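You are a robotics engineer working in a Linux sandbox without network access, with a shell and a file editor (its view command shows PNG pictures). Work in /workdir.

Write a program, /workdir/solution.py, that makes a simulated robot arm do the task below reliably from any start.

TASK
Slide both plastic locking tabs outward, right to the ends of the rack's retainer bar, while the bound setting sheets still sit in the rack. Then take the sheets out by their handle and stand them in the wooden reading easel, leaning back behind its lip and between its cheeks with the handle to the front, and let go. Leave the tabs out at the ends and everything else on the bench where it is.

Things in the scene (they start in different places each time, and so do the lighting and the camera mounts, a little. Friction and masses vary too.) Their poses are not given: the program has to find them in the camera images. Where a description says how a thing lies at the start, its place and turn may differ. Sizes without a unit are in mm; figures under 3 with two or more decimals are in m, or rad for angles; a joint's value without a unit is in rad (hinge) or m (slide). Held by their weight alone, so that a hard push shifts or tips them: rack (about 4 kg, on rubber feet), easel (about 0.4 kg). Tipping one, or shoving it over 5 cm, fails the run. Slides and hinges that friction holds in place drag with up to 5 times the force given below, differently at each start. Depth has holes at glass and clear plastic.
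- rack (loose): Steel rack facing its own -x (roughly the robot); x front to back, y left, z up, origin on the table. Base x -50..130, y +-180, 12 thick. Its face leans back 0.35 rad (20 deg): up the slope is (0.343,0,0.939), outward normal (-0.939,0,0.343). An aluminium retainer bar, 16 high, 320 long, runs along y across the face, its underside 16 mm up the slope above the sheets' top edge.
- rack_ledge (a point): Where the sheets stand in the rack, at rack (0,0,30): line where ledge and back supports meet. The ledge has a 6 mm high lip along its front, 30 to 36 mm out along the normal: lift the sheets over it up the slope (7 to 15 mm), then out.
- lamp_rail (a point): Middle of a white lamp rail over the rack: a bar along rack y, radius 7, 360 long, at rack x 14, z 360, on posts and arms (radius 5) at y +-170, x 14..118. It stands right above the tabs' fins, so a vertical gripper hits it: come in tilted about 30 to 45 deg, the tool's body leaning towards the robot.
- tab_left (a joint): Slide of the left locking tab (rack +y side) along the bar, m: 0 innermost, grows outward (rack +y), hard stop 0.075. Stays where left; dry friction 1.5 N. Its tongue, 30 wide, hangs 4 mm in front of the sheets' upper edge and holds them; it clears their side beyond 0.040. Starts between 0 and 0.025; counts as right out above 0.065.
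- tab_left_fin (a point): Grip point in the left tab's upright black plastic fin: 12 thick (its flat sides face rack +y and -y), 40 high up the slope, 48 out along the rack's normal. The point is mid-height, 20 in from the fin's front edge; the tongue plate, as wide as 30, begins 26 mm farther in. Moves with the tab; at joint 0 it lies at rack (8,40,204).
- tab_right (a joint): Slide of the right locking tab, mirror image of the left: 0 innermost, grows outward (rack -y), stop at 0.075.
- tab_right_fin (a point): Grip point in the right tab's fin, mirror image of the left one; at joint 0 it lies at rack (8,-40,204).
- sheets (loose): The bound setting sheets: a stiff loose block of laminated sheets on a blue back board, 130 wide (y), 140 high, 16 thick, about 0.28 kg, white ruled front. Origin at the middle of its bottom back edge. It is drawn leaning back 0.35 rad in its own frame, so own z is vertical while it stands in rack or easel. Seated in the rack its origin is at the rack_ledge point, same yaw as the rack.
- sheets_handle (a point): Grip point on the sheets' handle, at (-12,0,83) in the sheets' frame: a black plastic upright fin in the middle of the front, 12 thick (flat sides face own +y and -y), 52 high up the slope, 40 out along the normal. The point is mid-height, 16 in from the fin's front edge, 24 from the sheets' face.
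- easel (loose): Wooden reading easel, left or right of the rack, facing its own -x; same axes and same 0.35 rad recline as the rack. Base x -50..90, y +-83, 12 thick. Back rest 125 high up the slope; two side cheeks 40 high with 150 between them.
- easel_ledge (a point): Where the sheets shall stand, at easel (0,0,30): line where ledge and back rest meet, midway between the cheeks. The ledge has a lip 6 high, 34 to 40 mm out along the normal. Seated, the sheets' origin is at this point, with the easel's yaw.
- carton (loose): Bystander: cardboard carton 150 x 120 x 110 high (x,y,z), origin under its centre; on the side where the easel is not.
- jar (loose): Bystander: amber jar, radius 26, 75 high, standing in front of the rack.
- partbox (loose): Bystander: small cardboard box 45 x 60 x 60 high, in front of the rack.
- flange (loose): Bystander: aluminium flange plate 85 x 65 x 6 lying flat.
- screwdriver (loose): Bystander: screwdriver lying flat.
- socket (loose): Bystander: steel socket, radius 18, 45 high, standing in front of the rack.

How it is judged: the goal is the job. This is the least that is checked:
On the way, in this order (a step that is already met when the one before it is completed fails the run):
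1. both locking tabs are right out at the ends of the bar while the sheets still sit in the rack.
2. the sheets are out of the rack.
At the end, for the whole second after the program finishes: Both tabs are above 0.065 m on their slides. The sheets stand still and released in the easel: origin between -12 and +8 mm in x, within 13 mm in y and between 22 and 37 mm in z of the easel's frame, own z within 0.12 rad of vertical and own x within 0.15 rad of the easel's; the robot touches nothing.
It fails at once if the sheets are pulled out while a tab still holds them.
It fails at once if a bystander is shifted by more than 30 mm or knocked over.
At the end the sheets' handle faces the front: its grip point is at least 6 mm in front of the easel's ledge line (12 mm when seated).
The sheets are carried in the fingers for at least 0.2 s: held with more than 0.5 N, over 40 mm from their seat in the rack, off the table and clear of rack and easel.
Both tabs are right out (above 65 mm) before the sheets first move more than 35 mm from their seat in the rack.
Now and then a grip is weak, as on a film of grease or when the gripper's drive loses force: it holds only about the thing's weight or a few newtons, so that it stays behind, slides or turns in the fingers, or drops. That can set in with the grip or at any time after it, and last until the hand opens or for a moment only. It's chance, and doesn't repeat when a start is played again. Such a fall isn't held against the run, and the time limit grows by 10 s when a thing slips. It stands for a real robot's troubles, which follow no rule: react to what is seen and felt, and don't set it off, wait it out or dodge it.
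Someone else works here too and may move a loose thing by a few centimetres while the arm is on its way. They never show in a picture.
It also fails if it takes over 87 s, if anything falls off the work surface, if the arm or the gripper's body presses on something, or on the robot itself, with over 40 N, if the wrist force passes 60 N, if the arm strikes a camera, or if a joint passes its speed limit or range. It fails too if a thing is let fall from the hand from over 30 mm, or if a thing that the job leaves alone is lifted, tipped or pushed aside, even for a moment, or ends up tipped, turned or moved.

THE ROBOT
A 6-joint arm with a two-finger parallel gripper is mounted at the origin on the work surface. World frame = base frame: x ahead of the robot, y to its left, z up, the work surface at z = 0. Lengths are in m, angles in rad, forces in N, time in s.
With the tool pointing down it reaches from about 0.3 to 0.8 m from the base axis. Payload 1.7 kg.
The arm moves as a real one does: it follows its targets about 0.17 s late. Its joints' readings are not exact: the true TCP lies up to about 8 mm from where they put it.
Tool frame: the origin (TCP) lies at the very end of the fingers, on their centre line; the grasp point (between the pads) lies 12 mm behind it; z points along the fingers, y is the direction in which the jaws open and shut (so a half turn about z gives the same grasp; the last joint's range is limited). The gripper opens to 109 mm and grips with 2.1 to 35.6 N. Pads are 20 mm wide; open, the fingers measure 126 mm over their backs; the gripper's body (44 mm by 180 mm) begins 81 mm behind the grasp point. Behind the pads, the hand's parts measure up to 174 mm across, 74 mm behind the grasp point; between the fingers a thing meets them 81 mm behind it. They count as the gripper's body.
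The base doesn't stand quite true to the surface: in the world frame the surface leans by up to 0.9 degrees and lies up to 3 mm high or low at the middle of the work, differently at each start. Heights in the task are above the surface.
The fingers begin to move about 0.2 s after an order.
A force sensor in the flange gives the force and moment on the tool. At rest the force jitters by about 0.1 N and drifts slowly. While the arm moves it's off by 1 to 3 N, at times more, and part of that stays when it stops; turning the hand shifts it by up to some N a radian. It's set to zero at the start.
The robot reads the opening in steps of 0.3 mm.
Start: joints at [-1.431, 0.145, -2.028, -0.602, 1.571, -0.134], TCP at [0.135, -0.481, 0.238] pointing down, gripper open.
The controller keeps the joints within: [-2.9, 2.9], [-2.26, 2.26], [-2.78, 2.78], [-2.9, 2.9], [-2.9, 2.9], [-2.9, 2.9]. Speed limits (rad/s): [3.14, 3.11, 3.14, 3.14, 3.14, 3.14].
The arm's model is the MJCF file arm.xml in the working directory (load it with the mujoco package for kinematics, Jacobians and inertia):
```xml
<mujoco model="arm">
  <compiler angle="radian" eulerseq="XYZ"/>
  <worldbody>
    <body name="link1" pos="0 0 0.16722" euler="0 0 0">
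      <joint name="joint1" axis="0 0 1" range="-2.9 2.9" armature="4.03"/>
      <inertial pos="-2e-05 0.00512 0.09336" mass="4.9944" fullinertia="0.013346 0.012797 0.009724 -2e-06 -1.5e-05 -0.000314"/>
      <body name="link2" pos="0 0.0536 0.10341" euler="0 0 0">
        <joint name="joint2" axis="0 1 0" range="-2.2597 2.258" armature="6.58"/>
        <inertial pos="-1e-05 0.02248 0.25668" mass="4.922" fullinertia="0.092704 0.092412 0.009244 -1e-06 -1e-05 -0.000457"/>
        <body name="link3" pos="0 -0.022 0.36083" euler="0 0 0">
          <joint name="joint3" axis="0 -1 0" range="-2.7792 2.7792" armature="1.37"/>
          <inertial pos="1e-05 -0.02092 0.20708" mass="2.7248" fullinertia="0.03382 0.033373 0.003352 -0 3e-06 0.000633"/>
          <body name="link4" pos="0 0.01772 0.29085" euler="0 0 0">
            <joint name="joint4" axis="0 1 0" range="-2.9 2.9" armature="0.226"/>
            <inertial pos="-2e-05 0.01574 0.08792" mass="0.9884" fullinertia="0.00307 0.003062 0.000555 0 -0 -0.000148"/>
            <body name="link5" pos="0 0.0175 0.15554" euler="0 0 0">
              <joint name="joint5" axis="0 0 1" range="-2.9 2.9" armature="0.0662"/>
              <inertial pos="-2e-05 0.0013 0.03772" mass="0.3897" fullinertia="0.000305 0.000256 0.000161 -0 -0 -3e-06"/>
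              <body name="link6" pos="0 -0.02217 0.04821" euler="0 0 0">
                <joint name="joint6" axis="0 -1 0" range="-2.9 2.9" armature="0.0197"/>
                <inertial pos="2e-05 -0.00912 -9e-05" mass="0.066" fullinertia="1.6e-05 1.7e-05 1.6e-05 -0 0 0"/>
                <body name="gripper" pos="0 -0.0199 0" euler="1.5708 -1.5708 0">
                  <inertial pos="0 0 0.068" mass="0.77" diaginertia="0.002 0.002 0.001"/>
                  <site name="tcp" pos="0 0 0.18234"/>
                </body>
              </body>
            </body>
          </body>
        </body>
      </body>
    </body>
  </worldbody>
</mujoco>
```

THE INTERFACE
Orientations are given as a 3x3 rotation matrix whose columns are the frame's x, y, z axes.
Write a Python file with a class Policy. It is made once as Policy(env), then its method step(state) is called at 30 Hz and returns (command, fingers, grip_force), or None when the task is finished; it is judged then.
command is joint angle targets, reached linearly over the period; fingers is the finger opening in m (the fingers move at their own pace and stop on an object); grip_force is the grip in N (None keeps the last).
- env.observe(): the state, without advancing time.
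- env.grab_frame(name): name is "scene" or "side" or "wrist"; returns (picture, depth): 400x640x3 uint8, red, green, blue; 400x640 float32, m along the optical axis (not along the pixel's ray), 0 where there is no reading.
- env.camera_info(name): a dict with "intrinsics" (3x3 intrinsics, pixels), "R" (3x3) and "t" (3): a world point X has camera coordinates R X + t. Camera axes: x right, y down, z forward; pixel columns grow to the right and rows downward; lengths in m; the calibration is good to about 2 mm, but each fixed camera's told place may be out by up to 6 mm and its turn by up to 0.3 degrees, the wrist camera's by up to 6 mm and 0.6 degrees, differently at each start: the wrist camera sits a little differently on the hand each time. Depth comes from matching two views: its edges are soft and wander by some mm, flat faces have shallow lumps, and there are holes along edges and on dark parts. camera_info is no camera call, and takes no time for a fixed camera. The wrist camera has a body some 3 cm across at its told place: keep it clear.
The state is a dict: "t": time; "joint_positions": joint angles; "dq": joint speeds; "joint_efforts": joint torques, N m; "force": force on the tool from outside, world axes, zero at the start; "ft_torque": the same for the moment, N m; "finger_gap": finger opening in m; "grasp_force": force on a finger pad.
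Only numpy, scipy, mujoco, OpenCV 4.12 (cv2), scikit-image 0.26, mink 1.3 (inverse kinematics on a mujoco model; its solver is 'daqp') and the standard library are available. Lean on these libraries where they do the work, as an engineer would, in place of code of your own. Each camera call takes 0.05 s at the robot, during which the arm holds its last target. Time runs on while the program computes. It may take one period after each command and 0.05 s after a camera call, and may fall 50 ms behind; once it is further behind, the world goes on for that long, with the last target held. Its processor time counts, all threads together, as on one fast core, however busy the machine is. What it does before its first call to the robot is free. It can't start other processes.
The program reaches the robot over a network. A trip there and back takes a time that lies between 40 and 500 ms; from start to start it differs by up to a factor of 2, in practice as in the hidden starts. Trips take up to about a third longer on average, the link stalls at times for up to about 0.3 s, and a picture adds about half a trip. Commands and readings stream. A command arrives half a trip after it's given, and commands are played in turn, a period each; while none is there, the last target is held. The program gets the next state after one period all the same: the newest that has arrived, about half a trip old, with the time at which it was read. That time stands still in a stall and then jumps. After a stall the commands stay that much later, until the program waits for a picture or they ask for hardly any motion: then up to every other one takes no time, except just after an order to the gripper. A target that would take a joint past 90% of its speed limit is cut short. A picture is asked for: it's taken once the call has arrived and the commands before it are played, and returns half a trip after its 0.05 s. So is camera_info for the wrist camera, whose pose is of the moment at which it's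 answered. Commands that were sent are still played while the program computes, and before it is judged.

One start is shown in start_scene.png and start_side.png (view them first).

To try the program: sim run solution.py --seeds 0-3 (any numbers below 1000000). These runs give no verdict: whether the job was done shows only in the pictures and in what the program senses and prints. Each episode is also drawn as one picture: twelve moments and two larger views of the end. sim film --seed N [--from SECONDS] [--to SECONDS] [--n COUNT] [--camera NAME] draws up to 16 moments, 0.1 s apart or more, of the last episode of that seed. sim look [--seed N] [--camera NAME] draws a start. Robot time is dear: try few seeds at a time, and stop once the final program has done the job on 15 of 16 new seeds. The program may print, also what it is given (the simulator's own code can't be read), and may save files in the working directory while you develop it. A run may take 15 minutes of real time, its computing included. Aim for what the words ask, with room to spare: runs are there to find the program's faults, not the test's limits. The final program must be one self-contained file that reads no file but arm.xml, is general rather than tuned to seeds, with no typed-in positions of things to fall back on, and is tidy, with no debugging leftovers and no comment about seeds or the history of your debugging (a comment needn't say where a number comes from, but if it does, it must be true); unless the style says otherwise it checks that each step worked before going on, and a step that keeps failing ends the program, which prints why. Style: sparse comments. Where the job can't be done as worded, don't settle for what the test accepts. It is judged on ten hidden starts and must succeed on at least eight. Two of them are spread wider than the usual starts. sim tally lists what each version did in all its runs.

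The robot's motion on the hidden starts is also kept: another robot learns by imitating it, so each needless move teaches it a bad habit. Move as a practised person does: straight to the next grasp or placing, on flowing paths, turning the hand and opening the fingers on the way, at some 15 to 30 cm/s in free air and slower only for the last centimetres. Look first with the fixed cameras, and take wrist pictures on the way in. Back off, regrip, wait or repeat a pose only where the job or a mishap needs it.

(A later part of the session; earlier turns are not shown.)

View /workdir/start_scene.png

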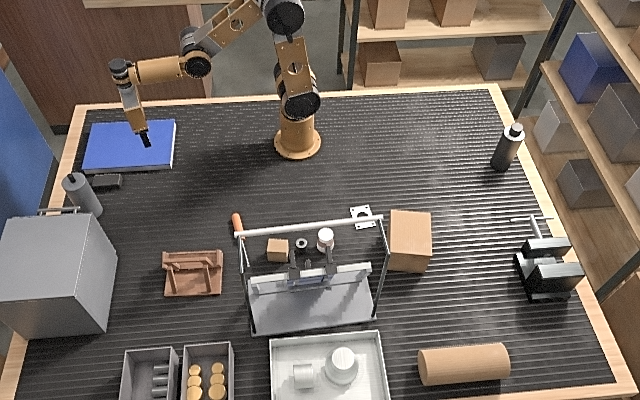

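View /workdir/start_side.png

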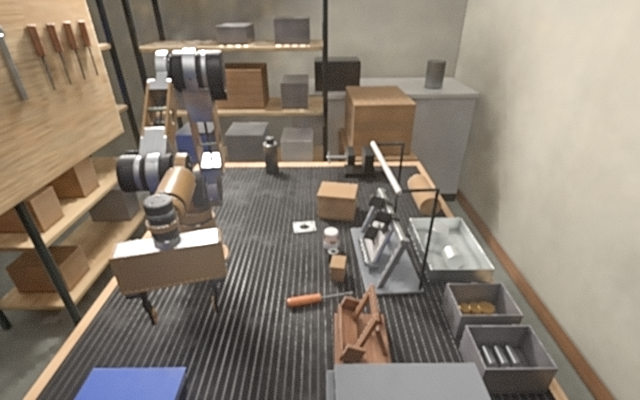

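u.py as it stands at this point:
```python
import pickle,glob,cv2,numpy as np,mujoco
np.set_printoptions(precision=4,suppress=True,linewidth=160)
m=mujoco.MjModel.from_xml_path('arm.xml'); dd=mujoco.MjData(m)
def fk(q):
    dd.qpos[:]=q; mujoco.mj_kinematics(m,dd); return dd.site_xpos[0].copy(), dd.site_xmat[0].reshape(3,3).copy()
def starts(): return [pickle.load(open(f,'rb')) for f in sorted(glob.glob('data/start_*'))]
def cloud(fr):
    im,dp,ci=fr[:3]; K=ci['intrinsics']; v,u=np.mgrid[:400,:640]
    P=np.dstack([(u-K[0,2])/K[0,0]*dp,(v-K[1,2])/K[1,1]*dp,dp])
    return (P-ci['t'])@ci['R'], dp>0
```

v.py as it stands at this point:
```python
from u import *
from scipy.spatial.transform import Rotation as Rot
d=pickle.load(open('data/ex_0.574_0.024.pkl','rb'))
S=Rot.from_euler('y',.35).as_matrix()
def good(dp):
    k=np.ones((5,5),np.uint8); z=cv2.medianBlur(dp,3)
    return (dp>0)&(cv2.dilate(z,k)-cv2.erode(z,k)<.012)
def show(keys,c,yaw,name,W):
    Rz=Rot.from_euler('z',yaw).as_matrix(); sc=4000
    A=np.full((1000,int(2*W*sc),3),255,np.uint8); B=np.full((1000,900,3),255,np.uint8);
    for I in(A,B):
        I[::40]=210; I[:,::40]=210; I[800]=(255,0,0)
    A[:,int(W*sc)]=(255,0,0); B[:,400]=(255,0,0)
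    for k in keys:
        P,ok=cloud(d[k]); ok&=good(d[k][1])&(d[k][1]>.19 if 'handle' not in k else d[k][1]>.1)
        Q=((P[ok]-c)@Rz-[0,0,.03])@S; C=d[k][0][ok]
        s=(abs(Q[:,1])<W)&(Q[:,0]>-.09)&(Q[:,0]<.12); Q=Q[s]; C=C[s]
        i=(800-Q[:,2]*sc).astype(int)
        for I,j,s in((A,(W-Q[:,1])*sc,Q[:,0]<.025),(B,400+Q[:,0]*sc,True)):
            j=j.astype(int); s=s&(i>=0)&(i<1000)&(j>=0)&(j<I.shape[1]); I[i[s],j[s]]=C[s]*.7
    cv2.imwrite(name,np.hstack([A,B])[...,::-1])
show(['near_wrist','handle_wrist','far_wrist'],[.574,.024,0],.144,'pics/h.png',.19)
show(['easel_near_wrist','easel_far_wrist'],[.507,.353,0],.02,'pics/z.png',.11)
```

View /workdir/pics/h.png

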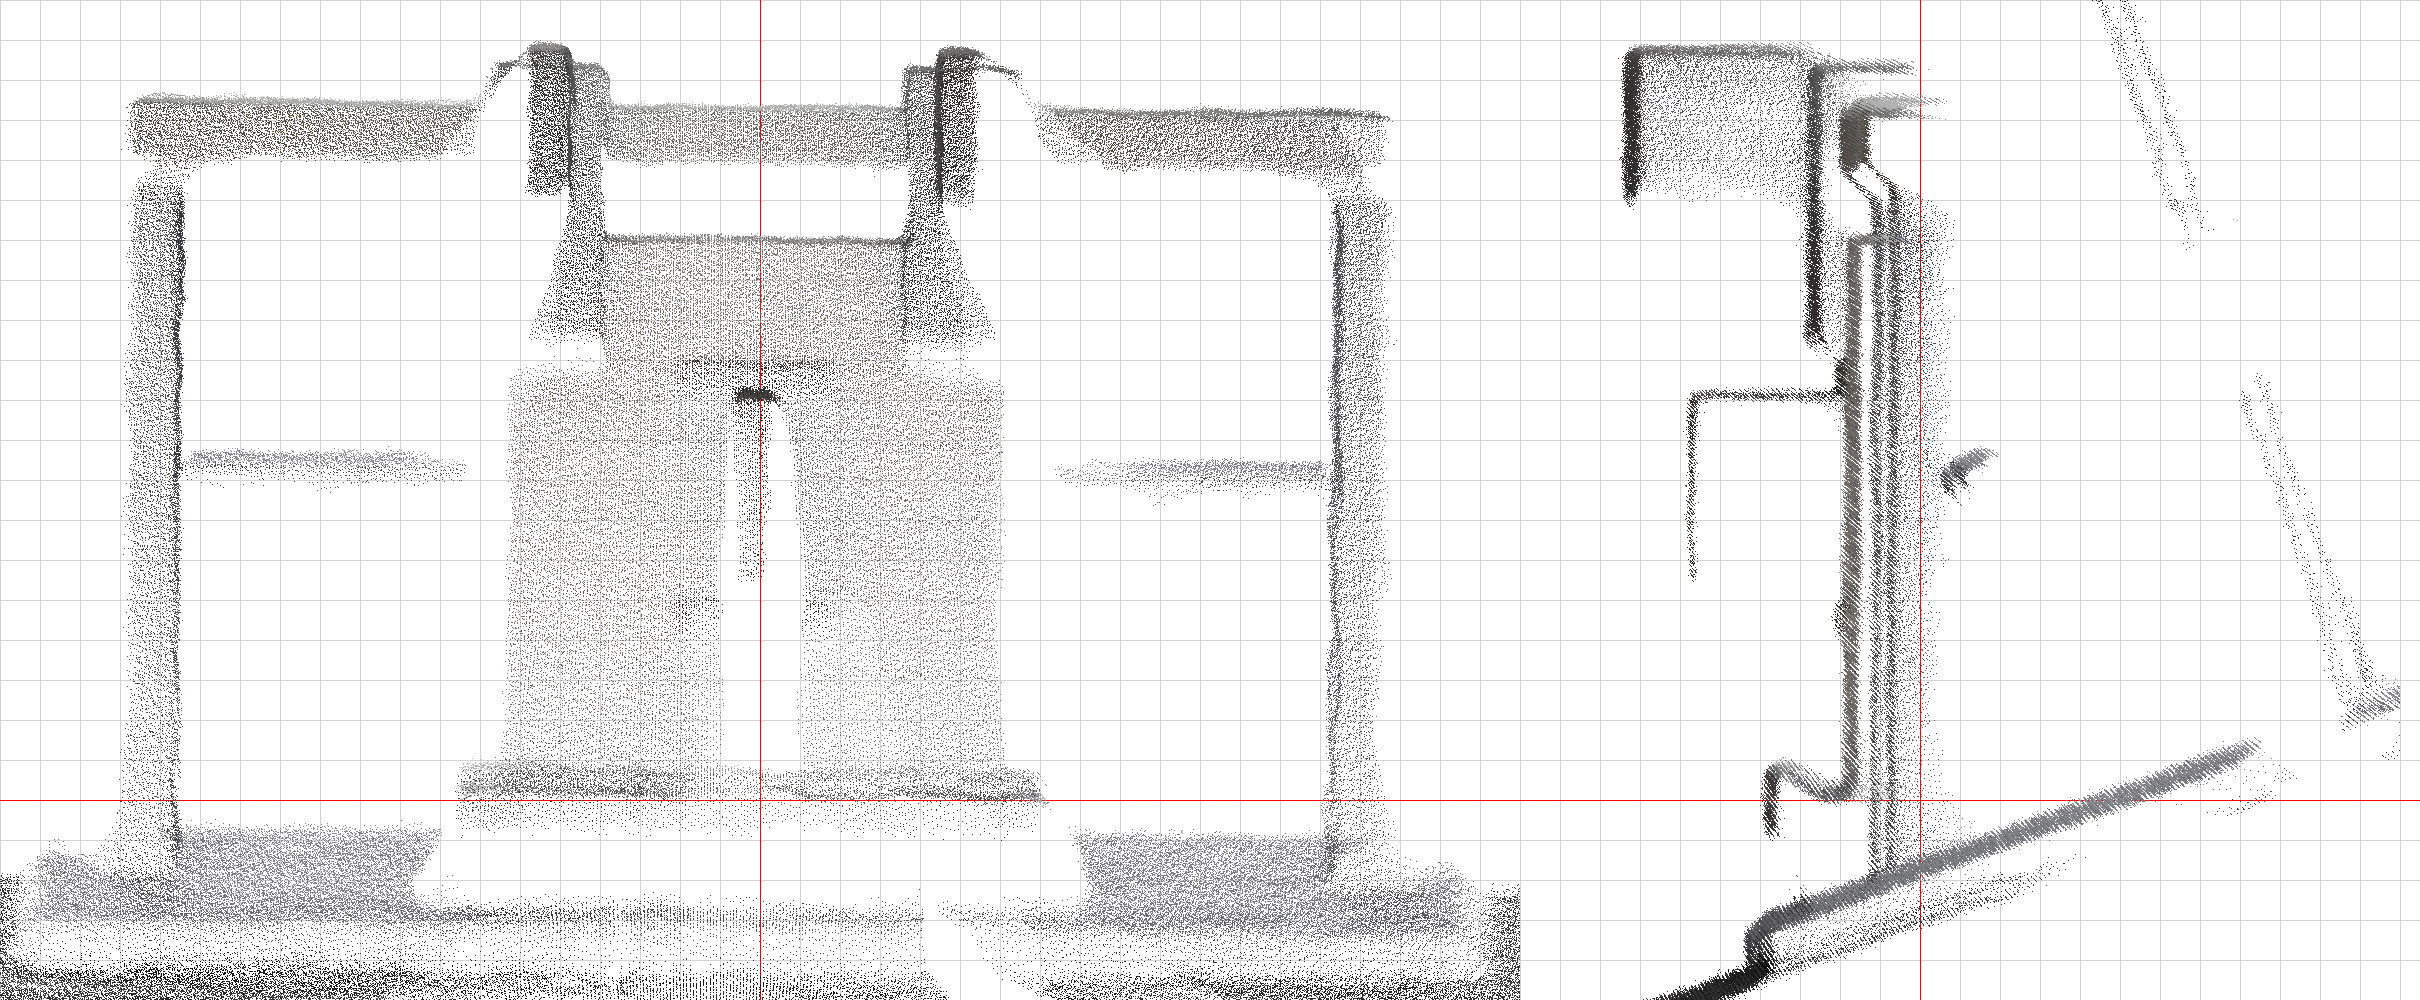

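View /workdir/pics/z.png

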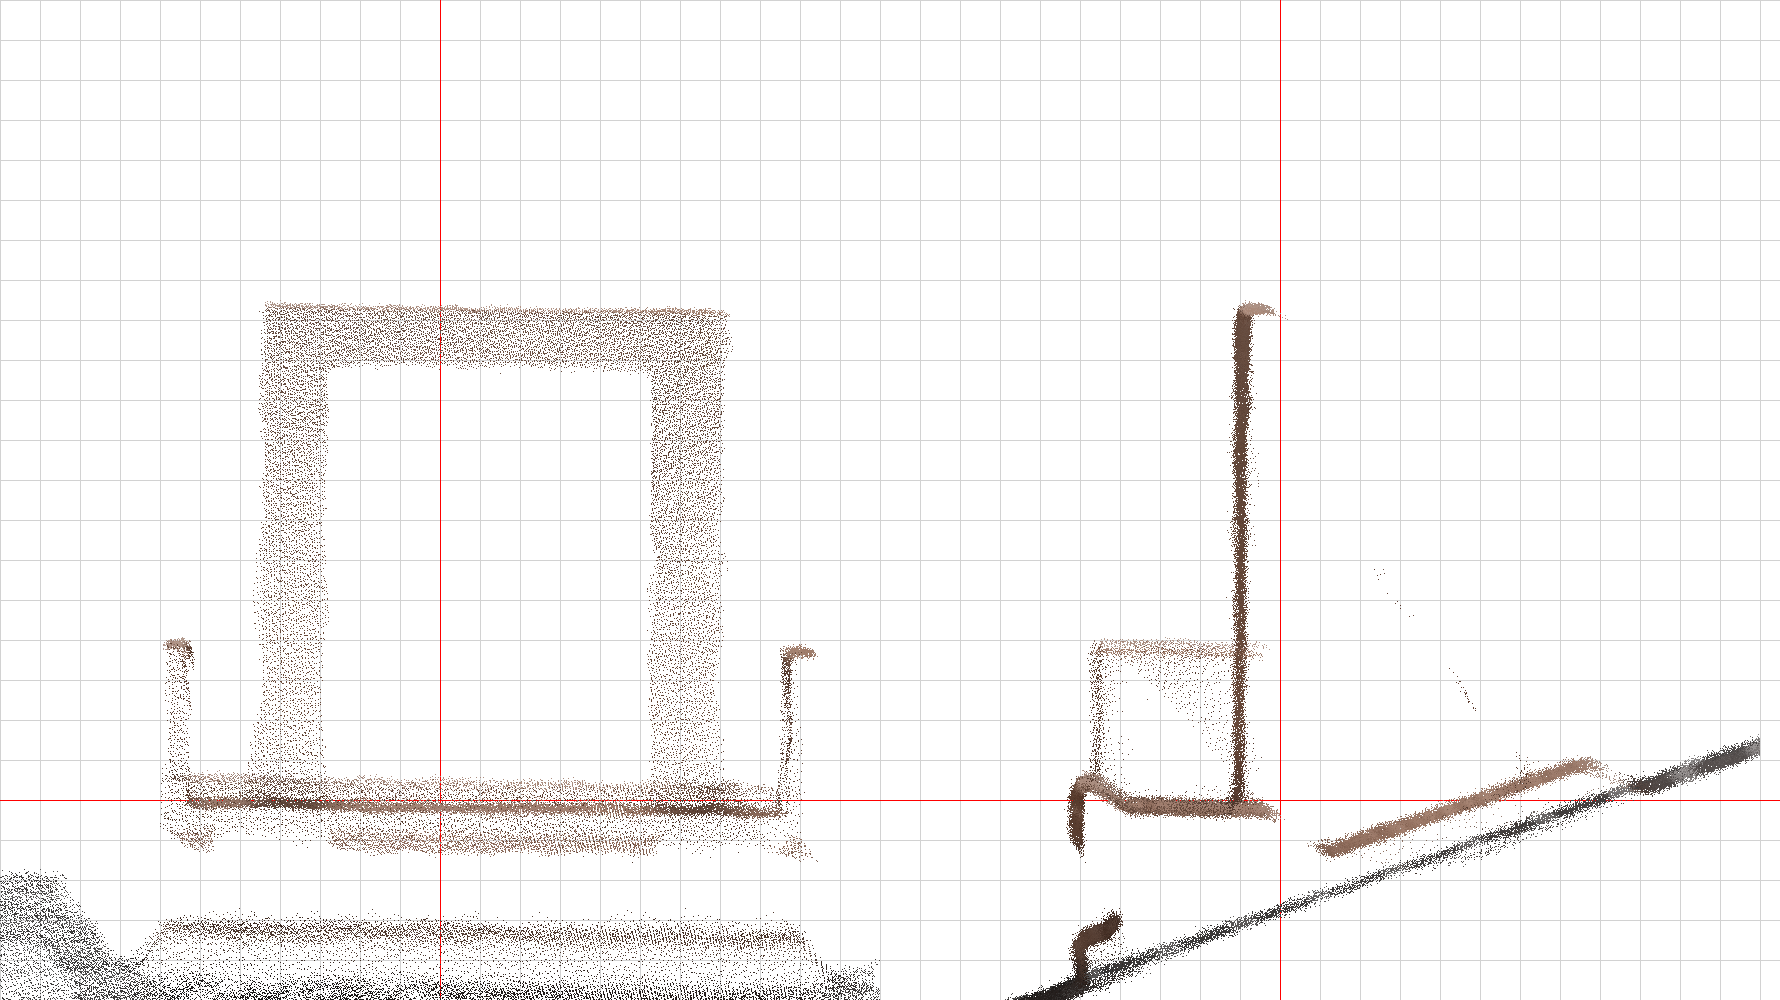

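```bash
cd /workdir; mkdir -p src; cat > src/a_vision.py <<'E'
"""Slide the rack's locking tabs out, then move the setting sheets into the easel."""
import itertools

import cv2
import mink
import mujoco
import numpy as np
from scipy.interpolate import BSpline, interp1d
from scipy.ndimage import gaussian_filter1d
from scipy.spatial.transform import Rotation

cv2.setNumThreads(1)

MM = 1e-3
DT = 1 / 30
RECLINE = 0.35


def pose(position=(0, 0, 0), rotvec=(0, 0, 0)):
    T = np.eye(4)
    T[:3, :3] = Rotation.from_rotvec(rotvec).as_matrix()
    T[:3, 3] = position
    return T


def apply(T, points):
    return points @ T[:3, :3].T + T[:3, 3]


def inv(T):
    return np.linalg.inv(T)


def unit(v):
    return v / np.maximum(np.linalg.norm(v, axis=-1, keepdims=True), 1e-9)


def rotvec(T):
    return Rotation.from_matrix(T[:3, :3]).as_rotvec()


# Face frames have x into the leaning face, y to the left and z up the slope.
LEAN = pose(rotvec=(0, RECLINE, 0))
FACE = pose((0, 0, 30 * MM)) @ LEAN
LEVEL = np.eye(4)


def box(frame, x, y, z, slide=0):
    """Box by its limits in mm; slide k > 0 moves it along y with the shape's k-th joint."""
    return frame, np.sort(np.array([x, y, z], float), axis=1).T * MM, slide


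def pair(frame, x, y, z, slides=(0, 0)):
    return [box(frame, x, y, z, slides[0]), box(frame, x, -np.array(y), z, slides[1])]


class Shape:
    """Union of boxes, sampled on its faces and along its outer edges."""

    def __init__(self, boxes, step=4 * MM):
        self.frames = np.array([b[0] for b in boxes])
        self.limits = np.array([b[1] for b in boxes])
        self.slides = np.array([b[2] for b in boxes])
        faces, edges = [], []
        for frame, limits, slide in boxes:
            size = limits[1] - limits[0]
            for signs in itertools.product((-1, 0, 1), repeat=3):
                signs = np.array(signs)
                sides = frame[:3, :3].T[signs != 0] * signs[signs != 0, None]
                if len(sides) not in (1, 2):
                    continue
                spacing = step if len(sides) == 2 else max(step, np.sqrt(size[signs == 0].prod() / 250))
                counts = np.where(signs, 1, np.maximum(size // spacing, 1)).astype(int)
                ticks = [[(s + 1) / 2] if s else (np.arange(n) + .5) / n for s, n in zip(signs, counts)]
                points = apply(frame, limits[0] + size * np.array(list(itertools.product(*ticks))))
                if len(sides) == 1:
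                    probes, direction, table = sides, sides[0], faces
                else:
                    probes, direction, table = np.array([[1, 1], [1, -1], [-1, 1]]) @ sides, np.cross(*sides), edges
                buried = np.any([self.contains(points + .4 * MM * p, slide) for p in probes], axis=0)
                table += [[*p, *direction, slide] for p in points[~buried]]
        self.faces, self.edges = np.array(faces), np.array(edges)

    def local(self, points):
        return (points - self.frames[:, None, :3, 3]) @ self.frames[:, :3, :3]

    def contains(self, points, slide):
        p = self.local(points)
        inside = ((p > self.limits[:, :1]) & (p < self.limits[:, 1:])).all(2)
        return inside[self.slides == slide].any(0)

    def seen(self, samples, eye, joints):
        """The samples that the shape itself doesn't hide from the eye."""
        limits = self.limits + np.r_[0, joints][self.slides, None, None] * [0, 1, 0]
        start = self.local(eye[None])
        ray = (self.local(slid(samples, joints)) - start + 1e-9).transpose(2, 0, 1)
        a, b = (limits - start).transpose(1, 2, 0)[..., None] / ray
        enter, leave = np.minimum(a, b).max(0), np.maximum(a, b).min(0)
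        return samples[~((enter < leave - 1e-4) & (enter < .998) & (leave > 0)).any(0)]


def slid(samples, joints):
    return samples[:, :3] + np.r_[0, joints][samples[:, 6].astype(int), None] * [0, 1, 0]


RACK = Shape([
    box(LEVEL, (-50, 130), (-180, 180), (0, 12)),
    box(FACE, (-16, 0), (-160, 160), (156, 172)),
    box(FACE, (-36, 0), (-75, 75), (-10, 0)),
    box(FACE, (-36, -30), (-75, 75), (0, 6)),
    *pair(FACE, (-8, 8), (144, 160), (-20, 172)),
    *pair(FACE, (-26, -20), (25, 55), (113, 182), (1, 2)),
    *pair(FACE, (-72, -24), (34, 46), (146, 186), (1, 2)),
    *pair(FACE, (-20, 0), (25, 55), (172, 182), (1, 2))], 5 * MM)
SHEETS = Shape([
    box(LEAN, (-16, 0), (-65, 65), (0, 140)),
    box(LEAN, (-56, -16), (-6, 6), (48, 100))])
EASEL = Shape([
    box(LEVEL, (-50, 90), (-83, 83), (0, 12)),
    box(FACE, (-40, 10), (-83, 83), (-10, 0)),
    box(FACE, (-40, -34), (-83, 83), (0, 6)),
    box(FACE, (0, 10), (-40, 40), (107, 125)),
    *pair(FACE, (0, 10), (40, 60), (0, 125)),
    *pair(FACE, (-36, 8), (75, 83), (0, 40))])
FINGERS = Shape([
    *pair(LEVEL, (-9, 9), (0, 3), (-28, 0), (1, 2)),
    *pair(LEVEL, (-9, 9), (3, 8.5), (-30, 0), (1, 2))], 2 * MM)


class View:
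    """A picture with its depth and the camera's pose T."""

    def __init__(self, image, depth, K, T):
        self.image, self.depth, self.K, self.T = image, depth, K, T
        self.smooth = cv2.GaussianBlur(image.astype(np.float32), (0, 0), .8)
        filled = cv2.medianBlur(depth, 5)
        window = np.ones((5, 5), np.uint8)
        self.nearest = cv2.erode(np.where(filled > 0, filled, 9).astype(np.float32), window)
        solid = cv2.dilate(filled, window) - cv2.erode(filled, window) < .05 * filled
        self.solid = np.where(cv2.erode(solid.astype(np.uint8), window[:3, :3]), filled, 0)

    def project(self, points):
        p = apply(inv(self.T), points)
        z = np.maximum(p[..., 2], 1e-3)
        return p[..., :2] / z[..., None] * self.K[0, 0] + self.K[:2, 2], z

    def read(self, layer, pixels, outside=0):
        u, v = np.moveaxis(np.rint(pixels).astype(int), -1, 0)
        rows, cols = layer.shape
        inside = (u >= 3) & (u < cols - 3) & (v >= 3) & (v < rows - 3)
        return np.where(inside, layer[v.clip(0, rows - 1), u.clip(0, cols - 1)], outside)

    def cloud(self):
        v, u = np.indices(self.depth.shape)
        rays = np.dstack([(u - self.K[0, 2]) / self.K[0, 0], (v - self.K[1, 2]) / self.K[1, 1], np.ones(u.shape)])
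        return apply(self.T, rays * self.depth[..., None])

    def face_offsets(self, points, normals, reach):
        """How far the measured surface lies out along each normal, and whether that is usable."""
        pixels, z = self.project(points)
        measured = self.read(self.solid, pixels)
        rays = points - self.T[:3, 3]
        offsets = (rays * normals).sum(1) * (measured / z - 1)
        usable = (measured > 0) & (abs(offsets) < reach) & ((unit(rays) * normals).sum(1) < -.25)
        return normals, offsets, usable.astype(float)

    def edge_offsets(self, points, directions, reach):
        """Sideways distance from each edge sample to the strongest colour step near it."""
        pixels, z = self.project(points)
        pixel = z / self.K[0, 0]
        normals = unit(np.cross(points - self.T[:3, 3], directions))
        across = self.project(points + normals * pixel[:, None])[0] - pixels
        along = unit(self.project(points + directions * MM)[0] - pixels)
        width = int(np.clip(reach / np.median(pixel), 3, 16))
        ticks = np.arange(-width - 1, width + 2)
        grid = pixels[:, None] + ticks[:, None] * across[:, None]
        profile = sum(cv2.remap(self.smooth, (grid + k * along[:, None]).astype(np.float32), None, cv2.INTER_LINEAR,
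                                borderMode=cv2.BORDER_REPLICATE) for k in (-2, 0, 2)) / 3
        steps = np.linalg.norm(profile[:, 2:] - profile[:, :-2], axis=2)
        best = (steps * np.exp(-(ticks[1:-1] / width) ** 2))[:, 1:-1].argmax(1) + 1
        left, peak, right = (steps[np.arange(len(best)), best + k] for k in (-1, 0, 1))
        offsets = best - width + (right - left) / np.maximum(4 * peak - 2 * left - 2 * right, 1e-3)
        usable = (peak >= left) & (peak >= right) & (self.read(self.nearest, pixels) > .94 * z - reach)
        return normals, np.where(usable, offsets, 0) * pixel, usable * np.clip((peak - 6) / 25, 0, 1)


def fit(shape, view, T, joints=(), shift=.02, lean=.006, turn=.1, travel=.02, reaches=(10, 7, 5, 3, 2, 2), faces=1.):
    """Refine a pose and its slides on depth and edges; shift, lean, turn and travel say how sure the guess is."""
    joints = np.array(joints, float)
    firmness = 1 / np.r_[lean, lean, turn, np.full(3, shift), np.full(len(joints), travel)] ** 2
    moved = np.zeros(len(firmness))
    for i, reach in enumerate(np.array(reaches) * MM):
        if i % 3 == 0:
            eye = apply(inv(T), view.T[:3, 3])
            front = shape.faces[((eye - slid(shape.faces, joints)) * shape.faces[:, 3:6]).sum(1) > 0]
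            terms = [(shape.seen(front, eye, joints), view.face_offsets, faces),
                     (shape.seen(shape.edges, eye, joints), view.edge_offsets, 1.)]
        H, g = np.diag(firmness), -firmness * moved
        for samples, measure, trust in terms:
            points = slid(samples, joints)
            normals, offsets, weights = measure(apply(T, points), samples[:, 3:6] @ T[:3, :3].T, reach)
            normals = normals @ T[:3, :3]
            J = np.c_[np.cross(points, normals), normals,
                      normals[:, 1:2] * (samples[:, 6:] == np.arange(1, len(joints) + 1))]
            weights = trust * weights / (1 + (2.5 * offsets / reach) ** 2) ** 2 / (3 * MM) ** 2
            H, g = H + (J.T * weights) @ J, g + (J.T * weights) @ offsets
        change = np.linalg.solve(H, g)
        T, joints, moved = T @ pose(change[3:6], change[:3]), joints + change[6:], moved + change
    return T, joints
E
cat > o.py <<'E'
from u import *
import sys,time; sys.path.insert(0,'src')
from a_vision import *
def mkview(fr):
    ci=fr[2]; T=np.eye(4); T[:3,:3]=ci['R']; T[:3,3]=ci['t']; return View(fr[0],fr[1],ci['intrinsics'],inv(T))
def overlay(v,items,k=2):
    im=cv2.resize(v.image[...,::-1],None,fx=k,fy=k,interpolation=cv2.INTER_CUBIC)
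    for sh,T,j in items:
        e=sh.seen(sh.edges,apply(inv(T),v.T[:3,3]),j); px,_=v.project(apply(T,slid(e,j)))
        for p in ((px+.5)*k-.5).clip(-50,9000): cv2.circle(im,tuple(int(x*16) for x in p),16,(0,255,0),-1,cv2.LINE_AA,4)
    return im
def ps(T): return f'{T[:3,3]*1000} {np.degrees(rotvec(T))}'
E
cat > v.py <<'E'
from o import *
np.set_printoptions(precision=1)
d=pickle.load(open('data/ex_0.574_0.024.pkl','rb'))
out=[]
for k in ('far','near','handle','oblique'):
    v=mkview(d[k+'_wrist']); t=time.time()
    T,j=fit(RACK,v,pose((.574,.024,0),(0,0,.144)),(.012,-.01),lean=.02); t=time.time()-t
    S,_=fit(SHEETS,v,T@pose((0,0,.03)),lean=.02)
    print(k,ps(T),j*1000,ps(inv(T)@S),t); out.append(overlay(v,[(RACK,T,j),(SHEETS,S,())]))
cv2.imwrite('pics/h.png',np.vstack([np.hstack(out[:2]),np.hstack(out[2:])]))
out=[]
for k in ('easel_far_wrist','easel_near_wrist','easel_obl_wrist','start_wrist'):
    v=mkview(d[k])
    if 'start' in k:
        p,R=fk(d[k][3]['joint_positions']); T=np.eye(4); T[:3,:3]=R; T[:3,3]=p
        T1,j=fit(FINGERS,v,T,(.0544,-.0544),shift=.004,lean=.005,turn=.005,travel=1e-4,reaches=(6,4,3,2,1,1)); print(ps(inv(T)@T1)); out.append(overlay(v,[(FINGERS,T1,j)]))
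    else:
        T,j=fit(EASEL,v,pose((.497,.341,0),(0,0,.02)),lean=.02); print(k,ps(T)); out.append(overlay(v,[(EASEL,T,())]))
cv2.imwrite('pics/z.png',np.vstack([np.hstack(out[:2]),np.hstack(out[2:])]))
E
python v.py
```

View /workdir/pics/h.png

View /workdir/pics/z.png

```text
far [572.8  26.5   1.7] [0.3 0.4 7.3] [ 12.8 -11.5] [-0.3 -0.8 29.3] [-0.3 -0.   0.1] 0.04720664024353027
near [572.6  26.2   1.4] [0.3 0.3 7.3] [ 13.1 -11.3] [-0.2 -0.9 29.3] [-0.4  0.1  0.1] 0.04889225959777832
handle [572.6  25.8   1.5] [0.3 0.4 7.3] [ 13.  -11.3] [-0.3 -0.4 29.2] [-0.2 -0.  -0. ] 0.05013155937194824
oblique [574.   28.4   1.8] [0.6 0.3 7.3] [ 13.2 -11.1] [ 0.1  0.7 29.5] [ 0.1 -0.1 -0.1] 0.04837751388549805
easel_far_wrist [495.8 342.5   1.7] [0.7 0.7 0.4]
easel_near_wrist [496.5 341.3   1.5] [0.7 0.6 0.5]
easel_obl_wrist [495.8 337.9   3.6] [0.3 0.6 0.3]
[-1.5 -2.4 -1.1] [-0.  0. -0.]
```

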